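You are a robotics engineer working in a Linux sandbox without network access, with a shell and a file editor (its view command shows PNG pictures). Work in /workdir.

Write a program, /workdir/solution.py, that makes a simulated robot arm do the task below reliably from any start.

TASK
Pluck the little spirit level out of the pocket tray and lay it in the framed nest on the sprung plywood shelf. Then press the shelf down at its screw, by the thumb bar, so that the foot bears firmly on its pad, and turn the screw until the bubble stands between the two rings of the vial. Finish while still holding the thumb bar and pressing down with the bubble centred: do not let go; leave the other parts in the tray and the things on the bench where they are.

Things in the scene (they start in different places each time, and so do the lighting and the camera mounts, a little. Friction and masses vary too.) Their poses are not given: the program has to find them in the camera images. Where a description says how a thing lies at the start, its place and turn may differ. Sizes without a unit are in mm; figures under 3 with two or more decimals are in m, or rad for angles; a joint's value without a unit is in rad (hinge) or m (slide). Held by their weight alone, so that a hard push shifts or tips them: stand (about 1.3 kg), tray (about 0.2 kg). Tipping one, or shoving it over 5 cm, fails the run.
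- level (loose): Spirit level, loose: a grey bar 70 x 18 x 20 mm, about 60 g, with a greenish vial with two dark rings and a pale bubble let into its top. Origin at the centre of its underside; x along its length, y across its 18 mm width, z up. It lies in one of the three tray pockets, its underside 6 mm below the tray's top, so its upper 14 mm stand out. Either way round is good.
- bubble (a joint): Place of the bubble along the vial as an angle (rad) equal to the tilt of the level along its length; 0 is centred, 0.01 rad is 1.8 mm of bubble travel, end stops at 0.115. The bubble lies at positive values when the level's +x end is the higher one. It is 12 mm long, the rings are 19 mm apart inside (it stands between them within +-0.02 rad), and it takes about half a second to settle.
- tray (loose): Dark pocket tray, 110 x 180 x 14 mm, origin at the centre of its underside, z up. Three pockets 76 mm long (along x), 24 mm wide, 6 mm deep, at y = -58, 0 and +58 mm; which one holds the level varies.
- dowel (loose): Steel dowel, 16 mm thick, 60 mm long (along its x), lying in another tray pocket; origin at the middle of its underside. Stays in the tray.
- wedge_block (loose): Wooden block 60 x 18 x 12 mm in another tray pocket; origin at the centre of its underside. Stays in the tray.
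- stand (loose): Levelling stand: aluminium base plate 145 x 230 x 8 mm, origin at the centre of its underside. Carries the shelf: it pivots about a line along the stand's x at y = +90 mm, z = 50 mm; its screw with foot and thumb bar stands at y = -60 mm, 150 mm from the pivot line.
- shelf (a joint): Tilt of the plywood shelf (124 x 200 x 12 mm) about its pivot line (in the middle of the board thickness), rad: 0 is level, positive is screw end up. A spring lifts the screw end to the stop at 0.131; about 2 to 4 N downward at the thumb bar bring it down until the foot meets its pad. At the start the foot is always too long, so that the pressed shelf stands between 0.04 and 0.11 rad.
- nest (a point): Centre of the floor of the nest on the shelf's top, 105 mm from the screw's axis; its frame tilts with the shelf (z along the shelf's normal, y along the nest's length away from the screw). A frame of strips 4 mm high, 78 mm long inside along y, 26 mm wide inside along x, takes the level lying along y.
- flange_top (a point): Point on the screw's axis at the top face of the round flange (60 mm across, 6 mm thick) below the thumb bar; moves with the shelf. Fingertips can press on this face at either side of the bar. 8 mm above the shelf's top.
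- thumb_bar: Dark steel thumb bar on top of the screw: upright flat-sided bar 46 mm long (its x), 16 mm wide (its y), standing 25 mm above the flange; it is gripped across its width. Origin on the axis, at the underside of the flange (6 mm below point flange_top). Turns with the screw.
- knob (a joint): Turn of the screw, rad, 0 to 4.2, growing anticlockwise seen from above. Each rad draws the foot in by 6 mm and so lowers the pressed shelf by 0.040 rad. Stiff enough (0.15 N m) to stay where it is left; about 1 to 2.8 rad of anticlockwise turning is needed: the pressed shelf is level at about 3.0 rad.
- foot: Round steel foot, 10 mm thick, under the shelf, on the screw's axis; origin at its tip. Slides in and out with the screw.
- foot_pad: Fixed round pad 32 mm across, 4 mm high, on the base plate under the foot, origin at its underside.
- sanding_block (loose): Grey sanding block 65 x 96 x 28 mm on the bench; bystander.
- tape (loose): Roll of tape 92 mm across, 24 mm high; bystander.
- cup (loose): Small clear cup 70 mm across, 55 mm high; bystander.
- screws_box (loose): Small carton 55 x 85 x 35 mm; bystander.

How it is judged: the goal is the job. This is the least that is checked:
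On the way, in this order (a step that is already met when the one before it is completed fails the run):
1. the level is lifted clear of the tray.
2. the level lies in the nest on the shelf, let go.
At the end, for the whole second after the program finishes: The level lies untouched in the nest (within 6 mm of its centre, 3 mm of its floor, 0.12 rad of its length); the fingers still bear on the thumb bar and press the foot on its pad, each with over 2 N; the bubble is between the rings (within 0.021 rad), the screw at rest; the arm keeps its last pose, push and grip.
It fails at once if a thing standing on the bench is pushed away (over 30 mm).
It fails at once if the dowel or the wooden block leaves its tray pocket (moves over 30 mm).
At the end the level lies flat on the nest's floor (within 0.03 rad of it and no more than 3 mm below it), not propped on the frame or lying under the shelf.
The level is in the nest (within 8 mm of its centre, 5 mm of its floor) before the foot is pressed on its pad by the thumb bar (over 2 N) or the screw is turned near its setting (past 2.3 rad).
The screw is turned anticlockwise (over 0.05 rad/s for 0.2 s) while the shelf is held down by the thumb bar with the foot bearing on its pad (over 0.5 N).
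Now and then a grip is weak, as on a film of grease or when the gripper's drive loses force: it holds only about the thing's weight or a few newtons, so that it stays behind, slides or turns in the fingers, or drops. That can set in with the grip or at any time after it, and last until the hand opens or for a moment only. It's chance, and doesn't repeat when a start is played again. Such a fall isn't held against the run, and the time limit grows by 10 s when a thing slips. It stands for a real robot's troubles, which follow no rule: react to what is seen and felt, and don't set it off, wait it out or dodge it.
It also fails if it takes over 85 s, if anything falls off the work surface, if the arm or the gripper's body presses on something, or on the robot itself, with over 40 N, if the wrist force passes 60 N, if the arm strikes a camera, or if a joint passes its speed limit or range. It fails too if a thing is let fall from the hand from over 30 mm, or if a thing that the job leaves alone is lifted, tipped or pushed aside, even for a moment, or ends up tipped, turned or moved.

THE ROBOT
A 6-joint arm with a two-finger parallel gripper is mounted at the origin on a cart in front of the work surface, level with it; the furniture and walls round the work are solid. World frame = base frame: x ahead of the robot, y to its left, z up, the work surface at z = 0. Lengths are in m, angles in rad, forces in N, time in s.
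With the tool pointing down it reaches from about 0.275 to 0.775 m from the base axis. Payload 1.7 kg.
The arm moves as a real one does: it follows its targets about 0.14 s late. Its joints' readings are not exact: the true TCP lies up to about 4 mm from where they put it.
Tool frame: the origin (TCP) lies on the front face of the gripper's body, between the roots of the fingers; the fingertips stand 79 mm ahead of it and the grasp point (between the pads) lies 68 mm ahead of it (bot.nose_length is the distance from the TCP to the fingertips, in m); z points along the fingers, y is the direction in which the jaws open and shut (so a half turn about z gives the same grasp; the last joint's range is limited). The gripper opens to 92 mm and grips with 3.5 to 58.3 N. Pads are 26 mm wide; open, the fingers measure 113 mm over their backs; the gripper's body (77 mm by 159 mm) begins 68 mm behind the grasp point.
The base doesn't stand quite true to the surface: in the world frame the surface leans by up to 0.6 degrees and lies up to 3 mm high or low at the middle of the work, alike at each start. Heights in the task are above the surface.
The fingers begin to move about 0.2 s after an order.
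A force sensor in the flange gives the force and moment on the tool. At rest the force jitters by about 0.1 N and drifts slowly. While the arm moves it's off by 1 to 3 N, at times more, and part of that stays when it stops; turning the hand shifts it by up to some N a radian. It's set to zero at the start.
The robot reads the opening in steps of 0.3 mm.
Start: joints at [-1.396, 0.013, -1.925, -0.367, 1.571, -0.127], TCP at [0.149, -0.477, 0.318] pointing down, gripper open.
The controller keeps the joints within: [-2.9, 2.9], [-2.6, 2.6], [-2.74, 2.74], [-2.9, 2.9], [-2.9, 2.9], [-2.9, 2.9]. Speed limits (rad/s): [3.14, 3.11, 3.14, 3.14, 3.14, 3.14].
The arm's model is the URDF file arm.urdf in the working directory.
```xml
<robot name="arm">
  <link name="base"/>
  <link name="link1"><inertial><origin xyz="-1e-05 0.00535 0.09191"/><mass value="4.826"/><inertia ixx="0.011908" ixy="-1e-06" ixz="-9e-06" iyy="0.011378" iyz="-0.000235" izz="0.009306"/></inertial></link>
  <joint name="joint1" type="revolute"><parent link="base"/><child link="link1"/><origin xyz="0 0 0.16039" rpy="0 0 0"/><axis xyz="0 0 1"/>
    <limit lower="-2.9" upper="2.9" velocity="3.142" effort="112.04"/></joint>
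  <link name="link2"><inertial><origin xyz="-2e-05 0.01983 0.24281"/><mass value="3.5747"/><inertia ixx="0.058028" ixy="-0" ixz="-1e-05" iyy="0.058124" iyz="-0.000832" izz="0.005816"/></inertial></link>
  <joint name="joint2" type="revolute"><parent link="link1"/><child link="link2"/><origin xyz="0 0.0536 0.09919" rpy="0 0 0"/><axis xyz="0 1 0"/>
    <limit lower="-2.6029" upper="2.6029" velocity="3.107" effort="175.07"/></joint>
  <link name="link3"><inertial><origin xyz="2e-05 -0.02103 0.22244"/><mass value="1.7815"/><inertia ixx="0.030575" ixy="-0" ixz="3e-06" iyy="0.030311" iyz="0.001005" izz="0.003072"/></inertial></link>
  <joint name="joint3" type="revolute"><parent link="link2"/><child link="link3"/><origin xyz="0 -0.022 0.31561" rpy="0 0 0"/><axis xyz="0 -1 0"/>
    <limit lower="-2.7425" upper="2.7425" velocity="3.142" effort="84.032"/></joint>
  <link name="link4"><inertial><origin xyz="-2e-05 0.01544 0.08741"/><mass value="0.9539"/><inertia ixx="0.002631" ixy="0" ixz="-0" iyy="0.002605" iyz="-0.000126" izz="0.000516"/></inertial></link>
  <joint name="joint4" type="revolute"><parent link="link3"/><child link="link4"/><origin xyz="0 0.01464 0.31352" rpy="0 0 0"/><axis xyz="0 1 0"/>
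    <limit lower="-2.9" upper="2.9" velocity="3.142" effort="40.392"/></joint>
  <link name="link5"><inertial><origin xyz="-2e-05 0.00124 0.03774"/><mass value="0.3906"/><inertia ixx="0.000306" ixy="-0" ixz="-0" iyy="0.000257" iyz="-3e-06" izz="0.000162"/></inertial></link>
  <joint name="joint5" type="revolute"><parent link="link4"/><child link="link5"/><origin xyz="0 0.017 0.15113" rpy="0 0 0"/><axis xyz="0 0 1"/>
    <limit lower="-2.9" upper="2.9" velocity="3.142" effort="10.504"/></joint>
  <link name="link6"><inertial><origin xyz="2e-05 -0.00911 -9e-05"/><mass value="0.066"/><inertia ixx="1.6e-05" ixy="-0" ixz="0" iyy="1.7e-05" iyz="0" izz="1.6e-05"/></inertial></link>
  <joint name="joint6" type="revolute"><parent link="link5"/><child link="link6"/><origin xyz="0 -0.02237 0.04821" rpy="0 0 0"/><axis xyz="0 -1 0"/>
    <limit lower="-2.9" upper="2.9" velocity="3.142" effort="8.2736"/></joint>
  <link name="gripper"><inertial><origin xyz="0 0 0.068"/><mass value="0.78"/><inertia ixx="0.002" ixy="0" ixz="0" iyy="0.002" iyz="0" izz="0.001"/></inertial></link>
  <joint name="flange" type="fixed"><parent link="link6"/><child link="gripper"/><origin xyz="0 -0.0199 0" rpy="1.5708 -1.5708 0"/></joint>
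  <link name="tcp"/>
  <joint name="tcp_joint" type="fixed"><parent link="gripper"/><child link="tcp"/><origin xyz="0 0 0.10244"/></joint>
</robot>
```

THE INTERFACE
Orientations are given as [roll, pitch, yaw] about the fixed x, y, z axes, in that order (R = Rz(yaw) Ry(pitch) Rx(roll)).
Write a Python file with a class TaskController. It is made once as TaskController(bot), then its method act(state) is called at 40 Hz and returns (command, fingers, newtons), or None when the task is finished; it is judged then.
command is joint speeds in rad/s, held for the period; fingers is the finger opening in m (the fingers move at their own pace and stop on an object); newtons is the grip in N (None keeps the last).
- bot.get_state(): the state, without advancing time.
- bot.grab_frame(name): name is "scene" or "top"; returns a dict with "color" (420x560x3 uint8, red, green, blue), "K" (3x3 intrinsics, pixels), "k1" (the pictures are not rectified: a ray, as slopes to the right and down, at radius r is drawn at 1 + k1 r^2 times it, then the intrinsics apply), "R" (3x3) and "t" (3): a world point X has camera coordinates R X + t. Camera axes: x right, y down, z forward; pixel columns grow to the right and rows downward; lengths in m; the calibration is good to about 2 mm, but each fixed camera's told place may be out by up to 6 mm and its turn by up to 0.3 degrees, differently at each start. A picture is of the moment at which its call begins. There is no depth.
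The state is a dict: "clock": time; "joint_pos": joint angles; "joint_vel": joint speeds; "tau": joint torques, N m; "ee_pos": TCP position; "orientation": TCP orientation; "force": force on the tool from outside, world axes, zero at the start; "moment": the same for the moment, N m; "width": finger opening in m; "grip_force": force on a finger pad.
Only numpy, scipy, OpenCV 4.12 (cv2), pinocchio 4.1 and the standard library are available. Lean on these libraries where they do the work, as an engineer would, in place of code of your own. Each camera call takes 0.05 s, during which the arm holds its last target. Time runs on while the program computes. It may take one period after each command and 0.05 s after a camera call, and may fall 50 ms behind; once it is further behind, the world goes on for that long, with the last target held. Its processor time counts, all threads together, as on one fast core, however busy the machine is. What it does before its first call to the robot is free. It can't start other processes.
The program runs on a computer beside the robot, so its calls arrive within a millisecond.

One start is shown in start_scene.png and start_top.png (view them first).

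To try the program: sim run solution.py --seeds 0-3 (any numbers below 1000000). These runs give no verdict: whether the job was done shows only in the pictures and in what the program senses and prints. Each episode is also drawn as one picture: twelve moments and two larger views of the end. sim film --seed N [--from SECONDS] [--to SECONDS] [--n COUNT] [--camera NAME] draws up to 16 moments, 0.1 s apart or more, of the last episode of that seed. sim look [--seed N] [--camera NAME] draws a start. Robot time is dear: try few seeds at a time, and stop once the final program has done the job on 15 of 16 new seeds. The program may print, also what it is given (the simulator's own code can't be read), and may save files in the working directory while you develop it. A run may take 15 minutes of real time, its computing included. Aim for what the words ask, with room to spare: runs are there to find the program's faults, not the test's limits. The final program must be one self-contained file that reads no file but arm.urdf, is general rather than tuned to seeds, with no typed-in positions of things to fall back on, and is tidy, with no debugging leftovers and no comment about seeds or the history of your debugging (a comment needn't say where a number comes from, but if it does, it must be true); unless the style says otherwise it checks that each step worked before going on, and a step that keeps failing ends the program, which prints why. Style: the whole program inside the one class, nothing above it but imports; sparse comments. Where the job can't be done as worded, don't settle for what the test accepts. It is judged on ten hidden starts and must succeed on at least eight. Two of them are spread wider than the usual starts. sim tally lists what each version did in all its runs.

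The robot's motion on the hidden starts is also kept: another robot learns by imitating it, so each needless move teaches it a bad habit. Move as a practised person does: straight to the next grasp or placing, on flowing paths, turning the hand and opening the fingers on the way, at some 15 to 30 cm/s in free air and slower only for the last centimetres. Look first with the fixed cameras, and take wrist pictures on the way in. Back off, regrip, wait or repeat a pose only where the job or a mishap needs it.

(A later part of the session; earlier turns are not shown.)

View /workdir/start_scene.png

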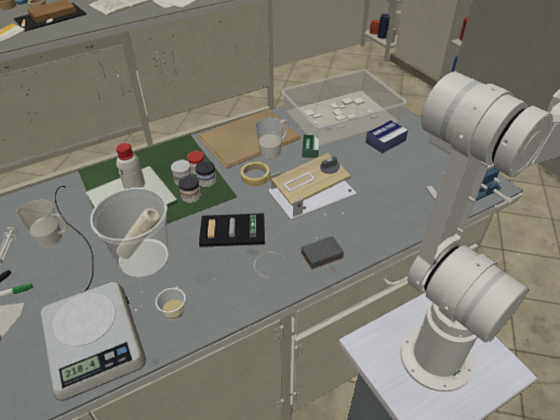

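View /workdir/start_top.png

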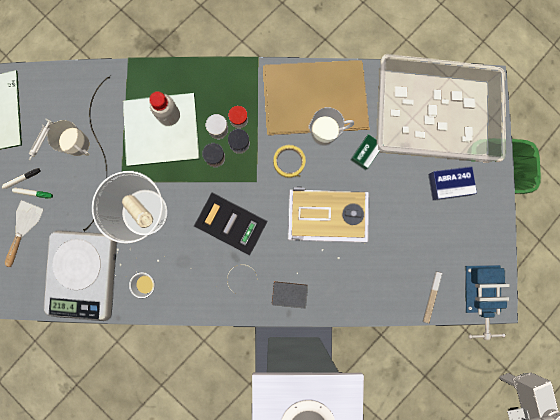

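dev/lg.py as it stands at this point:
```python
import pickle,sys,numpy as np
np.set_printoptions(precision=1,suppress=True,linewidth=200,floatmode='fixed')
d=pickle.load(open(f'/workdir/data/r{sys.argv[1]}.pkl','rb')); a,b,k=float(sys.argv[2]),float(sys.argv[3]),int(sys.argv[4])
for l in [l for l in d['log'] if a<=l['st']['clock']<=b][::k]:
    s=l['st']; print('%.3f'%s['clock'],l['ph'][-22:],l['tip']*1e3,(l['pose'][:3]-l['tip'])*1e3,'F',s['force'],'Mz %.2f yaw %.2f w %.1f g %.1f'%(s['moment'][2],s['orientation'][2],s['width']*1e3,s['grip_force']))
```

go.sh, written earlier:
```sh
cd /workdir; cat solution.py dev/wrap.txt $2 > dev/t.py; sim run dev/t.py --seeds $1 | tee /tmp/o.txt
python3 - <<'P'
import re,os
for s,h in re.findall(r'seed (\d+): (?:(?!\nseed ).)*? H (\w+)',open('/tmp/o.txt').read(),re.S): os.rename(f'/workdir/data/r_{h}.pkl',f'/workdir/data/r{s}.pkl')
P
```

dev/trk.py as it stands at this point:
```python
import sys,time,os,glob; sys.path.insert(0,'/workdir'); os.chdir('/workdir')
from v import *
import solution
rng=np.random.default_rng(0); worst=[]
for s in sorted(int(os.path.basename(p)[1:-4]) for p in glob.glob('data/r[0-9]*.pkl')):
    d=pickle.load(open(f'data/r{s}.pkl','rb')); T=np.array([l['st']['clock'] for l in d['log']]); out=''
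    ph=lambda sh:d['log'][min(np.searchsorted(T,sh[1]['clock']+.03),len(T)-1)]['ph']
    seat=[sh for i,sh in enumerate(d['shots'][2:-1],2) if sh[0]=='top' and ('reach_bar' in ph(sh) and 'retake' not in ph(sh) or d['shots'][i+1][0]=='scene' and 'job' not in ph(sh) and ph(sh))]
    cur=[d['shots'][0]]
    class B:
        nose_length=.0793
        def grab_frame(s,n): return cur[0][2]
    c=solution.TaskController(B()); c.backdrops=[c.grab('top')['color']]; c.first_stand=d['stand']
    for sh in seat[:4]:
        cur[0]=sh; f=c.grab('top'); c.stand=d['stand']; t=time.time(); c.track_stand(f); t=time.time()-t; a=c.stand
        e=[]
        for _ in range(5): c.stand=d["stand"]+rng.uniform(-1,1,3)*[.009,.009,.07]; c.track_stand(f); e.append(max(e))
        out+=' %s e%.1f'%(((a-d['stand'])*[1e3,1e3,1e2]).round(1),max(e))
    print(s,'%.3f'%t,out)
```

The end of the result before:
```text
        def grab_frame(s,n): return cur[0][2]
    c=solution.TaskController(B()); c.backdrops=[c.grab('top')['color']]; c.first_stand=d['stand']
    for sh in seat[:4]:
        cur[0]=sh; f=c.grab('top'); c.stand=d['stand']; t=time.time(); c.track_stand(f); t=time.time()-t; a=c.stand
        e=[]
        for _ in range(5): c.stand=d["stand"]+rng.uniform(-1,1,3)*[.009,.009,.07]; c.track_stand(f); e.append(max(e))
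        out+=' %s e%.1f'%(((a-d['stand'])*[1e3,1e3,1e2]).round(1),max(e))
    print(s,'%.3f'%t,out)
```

```bash
cd /workdir/dev; sed -i 's/e.append(max(e))/e.append(np.abs((c.stand-a)*[1e3,1e3,1e2]).max())/' trk.py; python3 trk.py
```

```text
0 0.040  [0.1 0.1 0. ] e0.0
1 0.038  [0.  0.2 0. ] e0.0
2 0.029  [-0.2  0.3 -0.2] e0.0
3 0.031  [-0.   0.1  0. ] e0.0
4 0.027  [ 0.   0.2 -0. ] e0.0
5 0.035  [-0.2  0.3 -0.2] e0.0
6 0.034  [0.  0.1 0. ] e0.0
7 0.030  [-0.2  0.4 -0.1] e0.0
8 0.023  [0.  0.1 0.1] e0.0
9 0.026  [-0.3  0.3 -0.1] e0.0
10 0.024  [-0.1  0.2 -0.1] e0.0
11 0.031  [-0.1  0.3 -0.2] e0.1
12 0.026  [-0.1  0.  -0.1] e0.0 [-0.1  0.2 -0.1] e0.0
13 0.031  [-0.1  0.  -0. ] e0.0 [-0.1  0.3 -0.1] e0.0
14 0.033  [0.  0.1 0. ] e0.0 [0.1 0.2 0.1] e0.0 [0. 0. 0.] e0.0 [-0.1  0.2  0.2] e0.0
15 0.034  [-0.1  0.2  0. ] e0.0 [-0.1  0.2 -0. ] e0.0 [-0.1  0.3 -0.1] e0.0 [-0.1  0.  -0. ] e0.0
16 0.028  [-0.3  0.3 -0. ] e0.0 [-0.3  0.3 -0. ] e0.0 [-0.2  0.4 -0.1] e0.0
17 0.021  [-0.1  0.1 -0. ] e0.0 [-2.8  0.7  1.6] e0.2
18 0.020  [ 0.  0. -0.] e0.0 [-0.   0.1 -0. ] e0.0 [-0.   0.1 -0. ] e0.0
19 0.020  [-0.   0.1  0. ] e0.0 [-0.   0.1  0. ] e0.0 [0. 0. 0.] e0.0 [-0.   0.1 -0. ] e0.0
20 0.031  [-0.   0.1 -0. ] e0.0
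21 0.026  [-0.3  0.5 -0.4] e0.0
22 0.025  [-0.1  0.3 -0. ] e0.0
23 0.031  [-0.   0.1  0. ] e0.0
24 0.025  [0.1 0.2 0.2] e0.0
25 0.031  [0.1 0.1 0.1] e0.0
26 0.031  [0.1 0.1 0.1] e0.0
27 0.031  [-0.2  0.2 -0.1] e0.0
30 0.030  [0. 0. 0.] e0.0 [0.  0.1 0.1] e0.0
31 0.034  [-0.   0.2 -0.1] e6.9 [-0.2  0.3 -0.2] e0.0 [-0.   0.1 -0. ] e0.0 [-2.7  0.4  1.1] e0.1
105 0.032  [0.1 0.4 0.1] e0.0
107 0.032  [0.1 0.2 0.1] e0.1
```

```bash
cd /workdir; awk 'length>120' solution.py; sim run solution.py --seeds 200-203
```

```text
seed 200: ran (15.63 s, 0.13 s of it while the program computed)
  peaks (forces smoothed over 0.04 s; joint_speed as a share of its limit): {'wrist_N': 15.66, 'joint_speed': 0.38}
  printed:
    Done: the bubble is between the rings and the shelf is held down.
seed 201: ran (15.09 s, 0.12 s of it while the program computed)
  peaks (forces smoothed over 0.04 s; joint_speed as a share of its limit): {'wrist_N': 14.43, 'joint_speed': 0.41}
  printed:
    Done: the bubble is between the rings and the shelf is held down.
seed 202: ran (14.82 s, 0.2 s of it while the program computed)
  peaks (forces smoothed over 0.04 s; joint_speed as a share of its limit): {'wrist_N': 14.54, 'joint_speed': 0.38}
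  printed:
    Done: the bubble is between the rings and the shelf is held down.
seed 203: ran (14.75 s, 0.2 s of it while the program computed)
  peaks (forces smoothed over 0.04 s; joint_speed as a share of its limit): {'wrist_N': 22.26, 'joint_speed': 0.38}
  printed:
    Done: the bubble is between the rings and the shelf is held down.
seed 200 drawn, picture: /workdir/pics/film_77_200.png
seed 201 drawn, picture: /workdir/pics/film_77_201.png
seed 202 drawn, picture: /workdir/pics/film_77_202.png
seed 203 drawn, picture: /workdir/pics/film_77_203.png
4 run
```

View /workdir/pics/film_77_203.png

```bash
cd /workdir; sim run solution.py --seeds 204-207
```

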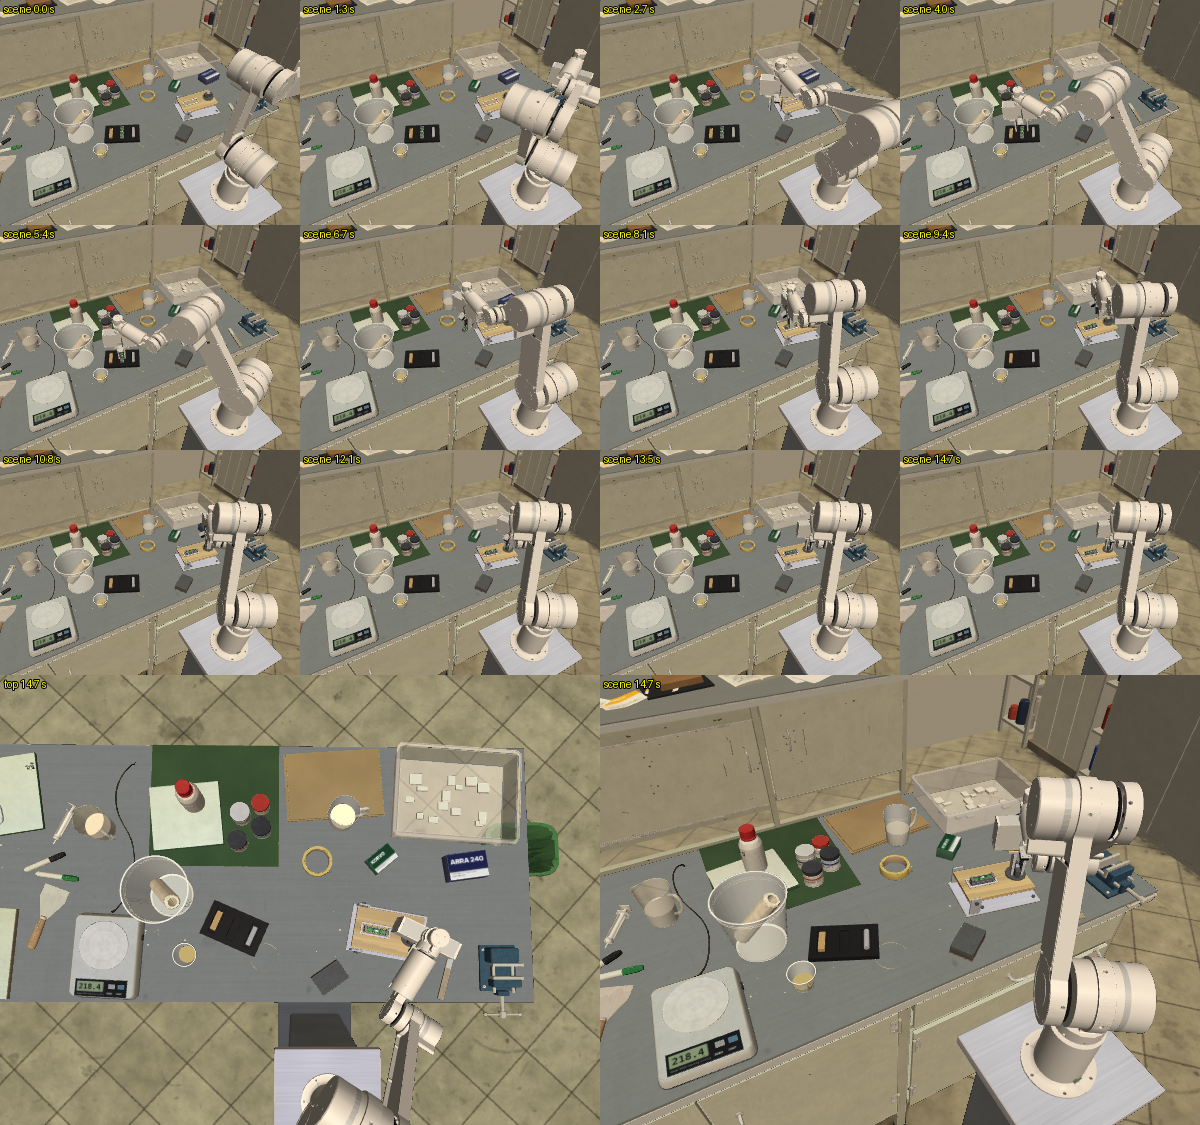

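```text
seed 204: ran (13.9 s, 0.1 s of it while the program computed)
  peaks (forces smoothed over 0.04 s; joint_speed as a share of its limit): {'wrist_N': 19.4, 'joint_speed': 0.38}
  printed:
    Done: the bubble is between the rings and the shelf is held down.
seed 205: ran (15.66 s, 0.11 s of it while the program computed)
  peaks (forces smoothed over 0.04 s; joint_speed as a share of its limit): {'wrist_N': 29.06, 'joint_speed': 0.38}
  printed:
    Done: the bubble is between the rings and the shelf is held down.
seed 206: ran (14.46 s, 0.11 s of it while the program computed)
  peaks (forces smoothed over 0.04 s; joint_speed as a share of its limit): {'wrist_N': 19.6, 'joint_speed': 0.39}
  printed:
    Done: the bubble is between the rings and the shelf is held down.
seed 207: ran (15.6 s, 0.23 s of it while the program computed)
  peaks (forces smoothed over 0.04 s; joint_speed as a share of its limit): {'wrist_N': 15.24, 'joint_speed': 0.43}
  printed:
    Done: the bubble is between the rings and the shelf is held down.
seed 204 drawn, picture: /workdir/pics/film_81_204.png
seed 205 drawn, picture: /workdir/pics/film_81_205.png
seed 206 drawn, picture: /workdir/pics/film_81_206.png
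seed 207 drawn, picture: /workdir/pics/film_81_207.png
4 run
```

View /workdir/pics/film_81_205.png

```bash
cd /workdir; bash dev/go.sh 205; python3 dev/lg.py 205 3.5 15.6 6
```

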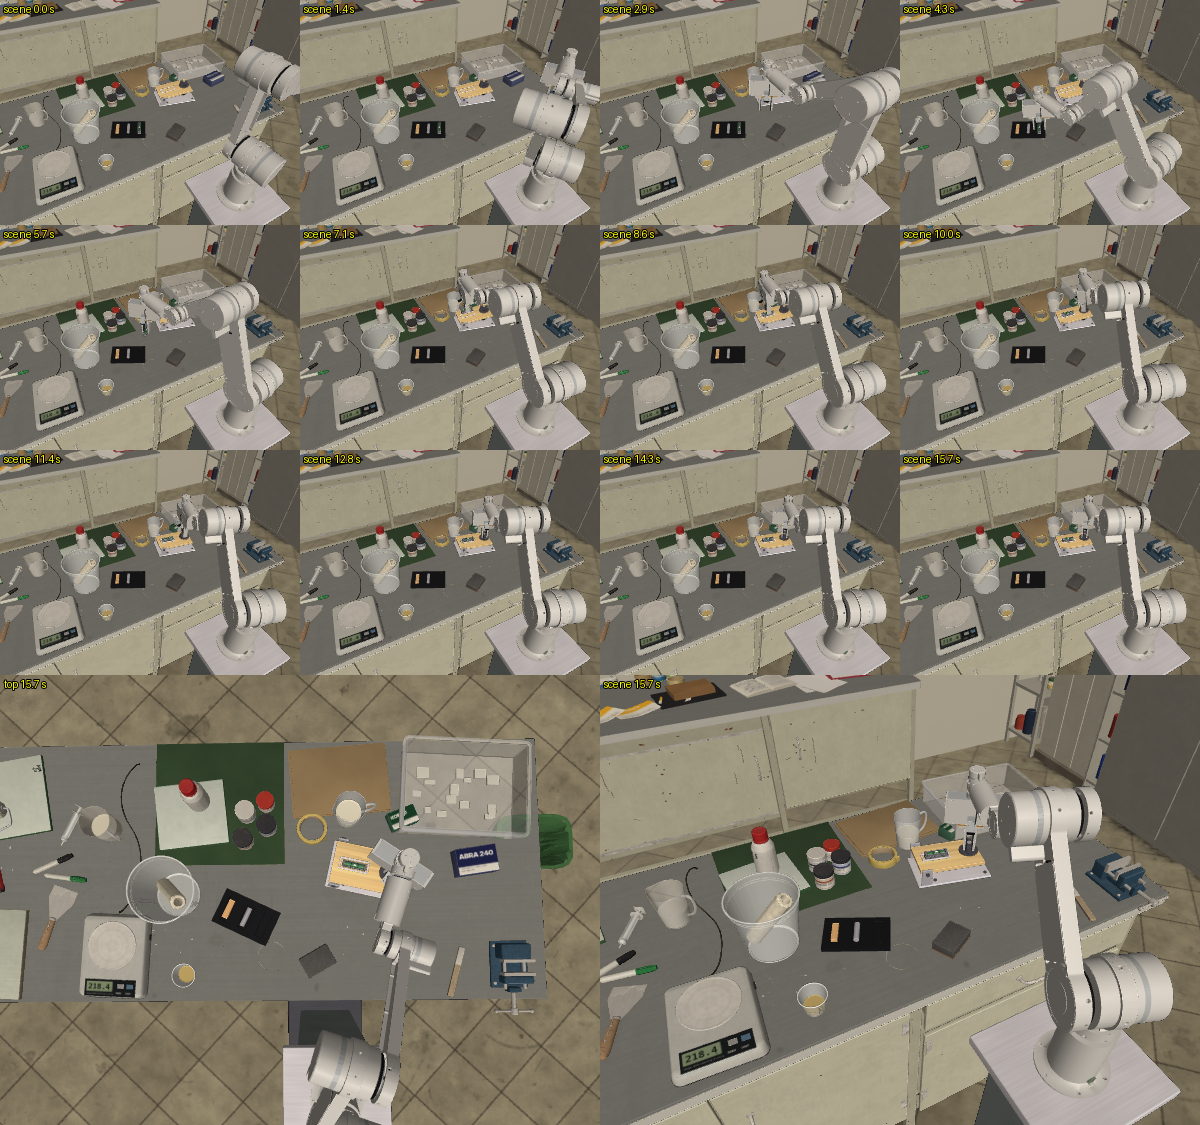

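```text
seed 205: ran (14.65 s, 0.2 s of it while the program computed)
  peaks (forces smoothed over 0.04 s; joint_speed as a share of its limit): {'wrist_N': 14.7, 'joint_speed': 0.38}
  printed:
    3.58 sight True [-2.6  0.6  0. ]
    7.00 sight False [-2.6  0.6 -4.2]
    7.20 sight False [-2.6  0.6 -4.2]
    7.33 sight True [-0.1  0.9 -4.2]
    9.45 sight True [-0.3  0.6 -4.2]
    9.75 nest [-2.5 -1.4] yaw -0.007 bubble None tilt 0.131 knob 1.07
    12.15 nest [-3.5 -0.5] yaw -0.017 bubble 0.0288 tilt 0.031 knob 2.45
    13.05 nest [-3.6 -0.6] yaw -0.011 bubble -0.0018 tilt 0.012 knob 2.95
    13.20 nest [-3.6 -0.6] yaw -0.011 bubble -0.002 tilt 0.012 knob 2.95
    13.35 nest [-3.7 -0.6] yaw -0.011 bubble -0.0027 tilt 0.012 knob 2.95
    Done: the bubble is between the rings and the shelf is held down.
    13.35 end maxF 15.7 F [ 5.7 -0.3 13. ] w 0.0158 g 35.0 H 706240
seed 205 drawn, picture: /workdir/pics/film_82_205.png
1 run
3.500 el/fetch/pick/approach [500.2 190.6  93.7] [  8.7  16.3 -33.6] F [ 0.0  0.9 -0.3] Mz -0.02 yaw -0.44 w 46.0 g 0.0
3.700 el/fetch/pick/approach [505.6 207.1  58.6] [  6.8   6.3 -19.8] F [0.1 1.0 0.4] Mz -0.02 yaw -0.44 w 46.0 g 0.0
3.850 el/fetch/pick/approach [511.3 212.8  42.4] [  1.8   1.9 -15.0] F [-0.2  1.4  0.4] Mz -0.01 yaw -0.44 w 46.0 g 0.0
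4.000 /fetch/pick/touch_down [511.8 214.1  29.1] [ 1.2  0.6 -4.6] F [-0.1  0.3 -0.4] Mz -0.01 yaw -0.45 w 46.0 g 0.0
4.150 /fetch/pick/touch_down [513.1 214.6  26.0] [-0.1  0.2 -3.8] F [-0.2  0.5  0.3] Mz -0.03 yaw -0.45 w 46.0 g 0.0
4.300 /fetch/pick/touch_down [513.7 214.8  23.9] [-0.7 -0.1 -3.9] F [-0.1  1.0  0.7] Mz -0.00 yaw -0.45 w 46.0 g 0.0
4.450 /fetch/pick/touch_down [513.4 214.8  20.9] [-0.4 -0.1 -3.2] F [0.0 1.0 0.6] Mz -0.00 yaw -0.45 w 46.0 g 0.0
4.600 /fetch/pick/touch_down [513.4 214.8  18.4] [-0.4 -0.1 -2.9] F [-0.0  0.7  0.5] Mz -0.00 yaw -0.45 w 46.0 g 0.0
4.750 ck/close_on_level/hold [514.3 215.1  14.0] [-1.3 -0.4  2.0] F [1.8 1.6 2.1] Mz -0.01 yaw -0.45 w 46.0 g 0.9
4.900 ck/close_on_level/hold [513.6 214.9  14.8] [-0.5 -0.1  1.2] F [0.2 0.8 0.3] Mz -0.01 yaw -0.45 w 35.3 g 0.0
5.050 l/fetch/place/approach [513.8 214.9  16.0] [-0.8 -0.3  4.1] F [ 0.1  0.9 -0.3] Mz 0.00 yaw -0.45 w 18.0 g 24.9
5.200 l/fetch/place/approach [513.3 214.8  20.3] [ 1.1 -2.0 20.4] F [ 0.2  1.1 -1.2] Mz -0.02 yaw -0.45 w 18.0 g 24.9
5.350 l/fetch/place/approach [512.2 214.2  38.8] [ 10.2 -13.4  35.5] F [ 0.0  1.4 -1.1] Mz -0.02 yaw -0.46 w 18.0 g 24.9
5.500 l/fetch/place/approach [519.5 203.8  71.4] [ 18.7 -26.5  28.3] F [-0.4  1.4  1.1] Mz -0.00 yaw -0.51 w 18.0 g 24.9
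5.650 l/fetch/place/approach [536.8 181.7  99.9] [ 20.3 -32.4  13.6] F [ 1.0  0.8 -0.2] Mz -0.02 yaw -0.63 w 18.0 g 24.9
5.800 l/fetch/place/approach [555.5 153.9 114.9] [ 21.4 -34.1   5.4] F [-0.2  0.6 -1.0] Mz -0.01 yaw -0.77 w 18.0 g 24.9
5.950 l/fetch/place/approach [576.0 124.8 124.8] [ 20.8 -34.7  -2.3] F [-0.1 -0.0  0.5] Mz 0.01 yaw -0.92 w 18.0 g 24.9
6.100 l/fetch/place/approach [595.9  95.1 126.8] [ 20.9 -34.8  -4.4] F [-0.1  0.4 -0.4] Mz 0.01 yaw -1.07 w 18.0 g 24.9
6.250 l/fetch/place/approach [616.0  65.4 126.6] [ 20.9 -35.0  -5.0] F [-0.0  0.8 -0.5] Mz -0.01 yaw -1.23 w 18.0 g 24.9
6.400 l/fetch/place/approach [636.2  35.7 126.0] [ 20.6 -35.0  -6.0] F [-0.3 -0.7  0.5] Mz -0.00 yaw -1.38 w 18.0 g 24.9
6.550 l/fetch/place/approach [656.2   6.2 124.6] [ 16.9 -30.4  -7.3] F [-1.5 -0.1 -0.6] Mz 0.00 yaw -1.53 w 18.0 g 24.9
6.700 l/fetch/place/approach [672.9 -18.8 121.8] [ 11.0 -22.2  -8.5] F [ 0.2 -0.4 -0.3] Mz 0.00 yaw -1.66 w 18.0 g 24.9
6.850 l/fetch/place/approach [684.0 -35.8 117.8] [  4.1 -12.5 -11.1] F [-0.2 -0.7  0.3] Mz 0.00 yaw -1.74 w 18.0 g 24.9
7.050 l/fetch/place/approach [688.5 -46.1 105.7] [ -0.8  -4.4 -16.2] F [-0.9 -0.2 -0.2] Mz 0.00 yaw -1.78 w 18.0 g 24.9
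7.250 l/fetch/place/approach [688.1 -50.0  87.4] [-0.7 -2.0 -9.3] F [-0.8 -0.4 -0.9] Mz -0.01 yaw -1.79 w 18.0 g 24.9
7.450 fetch/place/touch_down [689.2 -51.6  78.1] [-2.0 -0.8 -2.9] F [-0.3 -1.0  0.1] Mz -0.01 yaw -1.79 w 18.0 g 24.9
7.600 fetch/place/touch_down [687.9 -52.2  75.5] [-0.7 -0.5 -2.5] F [-0.5 -0.2  0.0] Mz -0.01 yaw -1.79 w 18.0 g 24.9
7.750 fetch/place/touch_down [688.0 -52.7  74.6] [-0.8 -0.3 -3.9] F [-0.1 -0.7 -0.1] Mz 0.00 yaw -1.79 w 18.0 g 24.9
7.900 fetch/place/touch_down [687.7 -53.0  71.9] [-0.6 -0.3 -3.3] F [-0.4 -0.6  0.4] Mz -0.01 yaw -1.79 w 18.0 g 24.9
8.050 fetch/place/touch_down [687.5 -53.3  69.1] [-0.4 -0.3 -2.9] F [-0.7 -0.2  1.0] Mz -0.01 yaw -1.79 w 18.0 g 24.9
8.200 level/fetch/place/hold [688.1 -53.4  69.1] [-1.0  0.4  1.3] F [-2.0  0.8  6.0] Mz -0.05 yaw -1.79 w 18.0 g 24.9
8.350 lay_level/reach_bar [687.2 -53.3  68.1] [0.0 0.3 2.9] F [-0.6 -0.4  0.2] Mz -0.00 yaw -1.78 w 28.4 g 0.0
8.500 lay_level/reach_bar [686.3 -53.2  68.3] [ 1.1  1.2 14.1] F [-0.5 -0.3  0.2] Mz -0.00 yaw -1.78 w 35.6 g 0.0
8.650 lay_level/reach_bar [685.2 -53.1  79.1] [ 1.3 -3.2 31.6] F [-0.3 -0.2 -0.0] Mz -0.02 yaw -1.79 w 35.9 g 0.0
8.800 lay_level/reach_bar [686.0 -56.2 108.5] [ -4.3 -21.9  24.2] F [-0.5  0.4  0.2] Mz 0.03 yaw -1.83 w 35.9 g 0.0
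8.950 lay_level/reach_bar [683.4 -77.0 134.0] [ -8.7 -33.1   4.4] F [0.4 0.0 1.1] Mz 0.00 yaw -1.95 w 35.9 g 0.0
9.100 lay_level/reach_bar [ 677.2 -108.4  142.1] [ -7.8 -26.2  -4.2] F [-0.2 -1.2  0.8] Mz -0.02 yaw -2.10 w 35.9 g 0.0
9.250 lay_level/reach_bar [ 670.5 -133.2  140.0] [ -4.1 -15.3  -9.6] F [-1.6 -0.9  0.7] Mz -0.01 yaw -2.21 w 35.9 g 0.0
9.400 lay_level/reach_bar [ 668.6 -147.6  137.0] [ -2.9  -3.7 -25.9] F [-1.1 -0.8  1.8] Mz -0.02 yaw -2.28 w 35.9 g 0.0
9.600 lay_level/reach_bar [ 666.1 -151.0  111.8] [ -0.8  -2.5 -17.7] F [-1.2  0.2  0.4] Mz -0.01 yaw -2.29 w 35.9 g 0.0
9.750 press [ 665.3 -152.9   94.7] [-0.3 -1.2 -6.8] F [-0.6 -0.8 -0.0] Mz -0.00 yaw -2.29 w 35.9 g 0.0
9.900 press [ 665.0 -154.0   87.8] [ 0.0 -0.5 -2.1] F [-1.1 -0.6  0.6] Mz -0.01 yaw -2.29 w 35.9 g 0.0
10.050 press [ 665.7 -154.6   87.3] [-0.8 -0.2 -3.8] F [-0.9 -0.1  0.8] Mz -0.01 yaw -2.29 w 35.9 g 0.0
10.200 press [ 665.7 -155.1   85.1] [-0.9 -0.1 -3.8] F [-0.4 -0.4  3.3] Mz -0.01 yaw -2.29 w 15.8 g 34.7
10.350 press [ 665.6 -155.6   82.9] [-0.9  0.0 -3.8] F [-1.1 -0.4  3.6] Mz -0.01 yaw -2.29 w 15.8 g 34.7
10.500 press [ 665.5 -156.2   80.5] [-0.9  0.1 -3.6] F [-0.1 -1.4  3.8] Mz 0.01 yaw -2.29 w 15.8 g 34.7
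10.650 press [ 665.4 -156.6   78.1] [-0.8  0.2 -3.5] F [ 0.2 -2.3  3.9] Mz 0.02 yaw -2.29 w 15.8 g 34.7
10.800 centre_bubble/turn [ 665.7 -156.9   76.9] [-1.3  1.2 -3.5] F [-6.8  1.4 13.8] Mz 0.00 yaw -2.29 w 15.8 g 34.7
10.950 centre_bubble/turn [ 666.2 -157.6   76.8] [-2.3  2.1 -3.9] F [-2.1  4.6 13.0] Mz -0.16 yaw -2.28 w 15.8 g 34.9
11.100 centre_bubble/turn [ 666.1 -157.6   76.6] [-2.4  2.1 -4.6] F [3.8 1.3 9.6] Mz -0.10 yaw -2.21 w 15.8 g 34.9
11.250 centre_bubble/turn [ 666.0 -157.6   75.9] [-2.3  2.0 -5.4] F [ 2.0 -5.0  9.8] Mz -0.13 yaw -2.07 w 15.8 g 35.0
11.400 centre_bubble/turn [ 666.1 -157.8   74.9] [-2.5  1.9 -5.6] F [ 2.4 -4.7 11.4] Mz -0.12 yaw -1.90 w 15.8 g 35.0
11.550 centre_bubble/turn [ 666.3 -158.0   73.8] [-2.8  2.0 -5.9] F [ 3.2 -5.3 10.4] Mz -0.09 yaw -1.72 w 15.8 g 35.0
11.700 centre_bubble/turn [ 666.3 -158.1   72.7] [-3.0  1.9 -6.1] F [ 3.4 -4.5 11.1] Mz -0.11 yaw -1.54 w 15.8 g 34.9
11.850 centre_bubble/turn [ 666.4 -158.1   71.6] [-3.2  1.7 -6.3] F [ 3.9 -4.5 11.9] Mz -0.13 yaw -1.36 w 15.8 g 34.9
12.000 centre_bubble/turn [ 666.5 -158.1   70.5] [-3.4  1.6 -6.4] F [ 4.9 -4.3 12.2] Mz -0.11 yaw -1.18 w 15.8 g 34.9
12.200 centre_bubble/turn [ 666.6 -158.1   69.1] [-3.6  1.4 -6.2] F [ 4.7 -2.6 12.5] Mz -0.11 yaw -0.95 w 15.8 g 34.9
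12.350 centre_bubble/turn [ 666.6 -158.1   68.3] [-3.7  1.1 -6.6] F [ 4.9 -2.4 11.9] Mz -0.10 yaw -0.81 w 15.8 g 34.9
12.500 centre_bubble/turn [ 666.7 -158.1   67.3] [-3.8  0.9 -6.4] F [ 5.9 -1.8 12.7] Mz -0.13 yaw -0.65 w 15.8 g 34.9
12.650 centre_bubble/turn [ 666.8 -158.0   66.5] [-3.9  0.7 -6.2] F [ 5.6 -0.1 13.5] Mz -0.13 yaw -0.52 w 15.8 g 35.0
12.800 centre_bubble [ 666.8 -158.0   66.0] [-4.0  0.6 -5.9] F [ 6.2 -0.4 13.3] Mz -0.13 yaw -0.44 w 15.8 g 35.0
12.950 centre_bubble [ 666.8 -158.0   65.8] [-4.0  0.6 -5.7] F [ 6.1 -0.4 13.2] Mz -0.14 yaw -0.41 w 15.8 g 35.0
13.150 centre_bubble [ 666.8 -158.0   65.8] [-4.0  0.6 -5.8] F [ 5.8 -0.3 13.0] Mz -0.12 yaw -0.41 w 15.8 g 35.0
```

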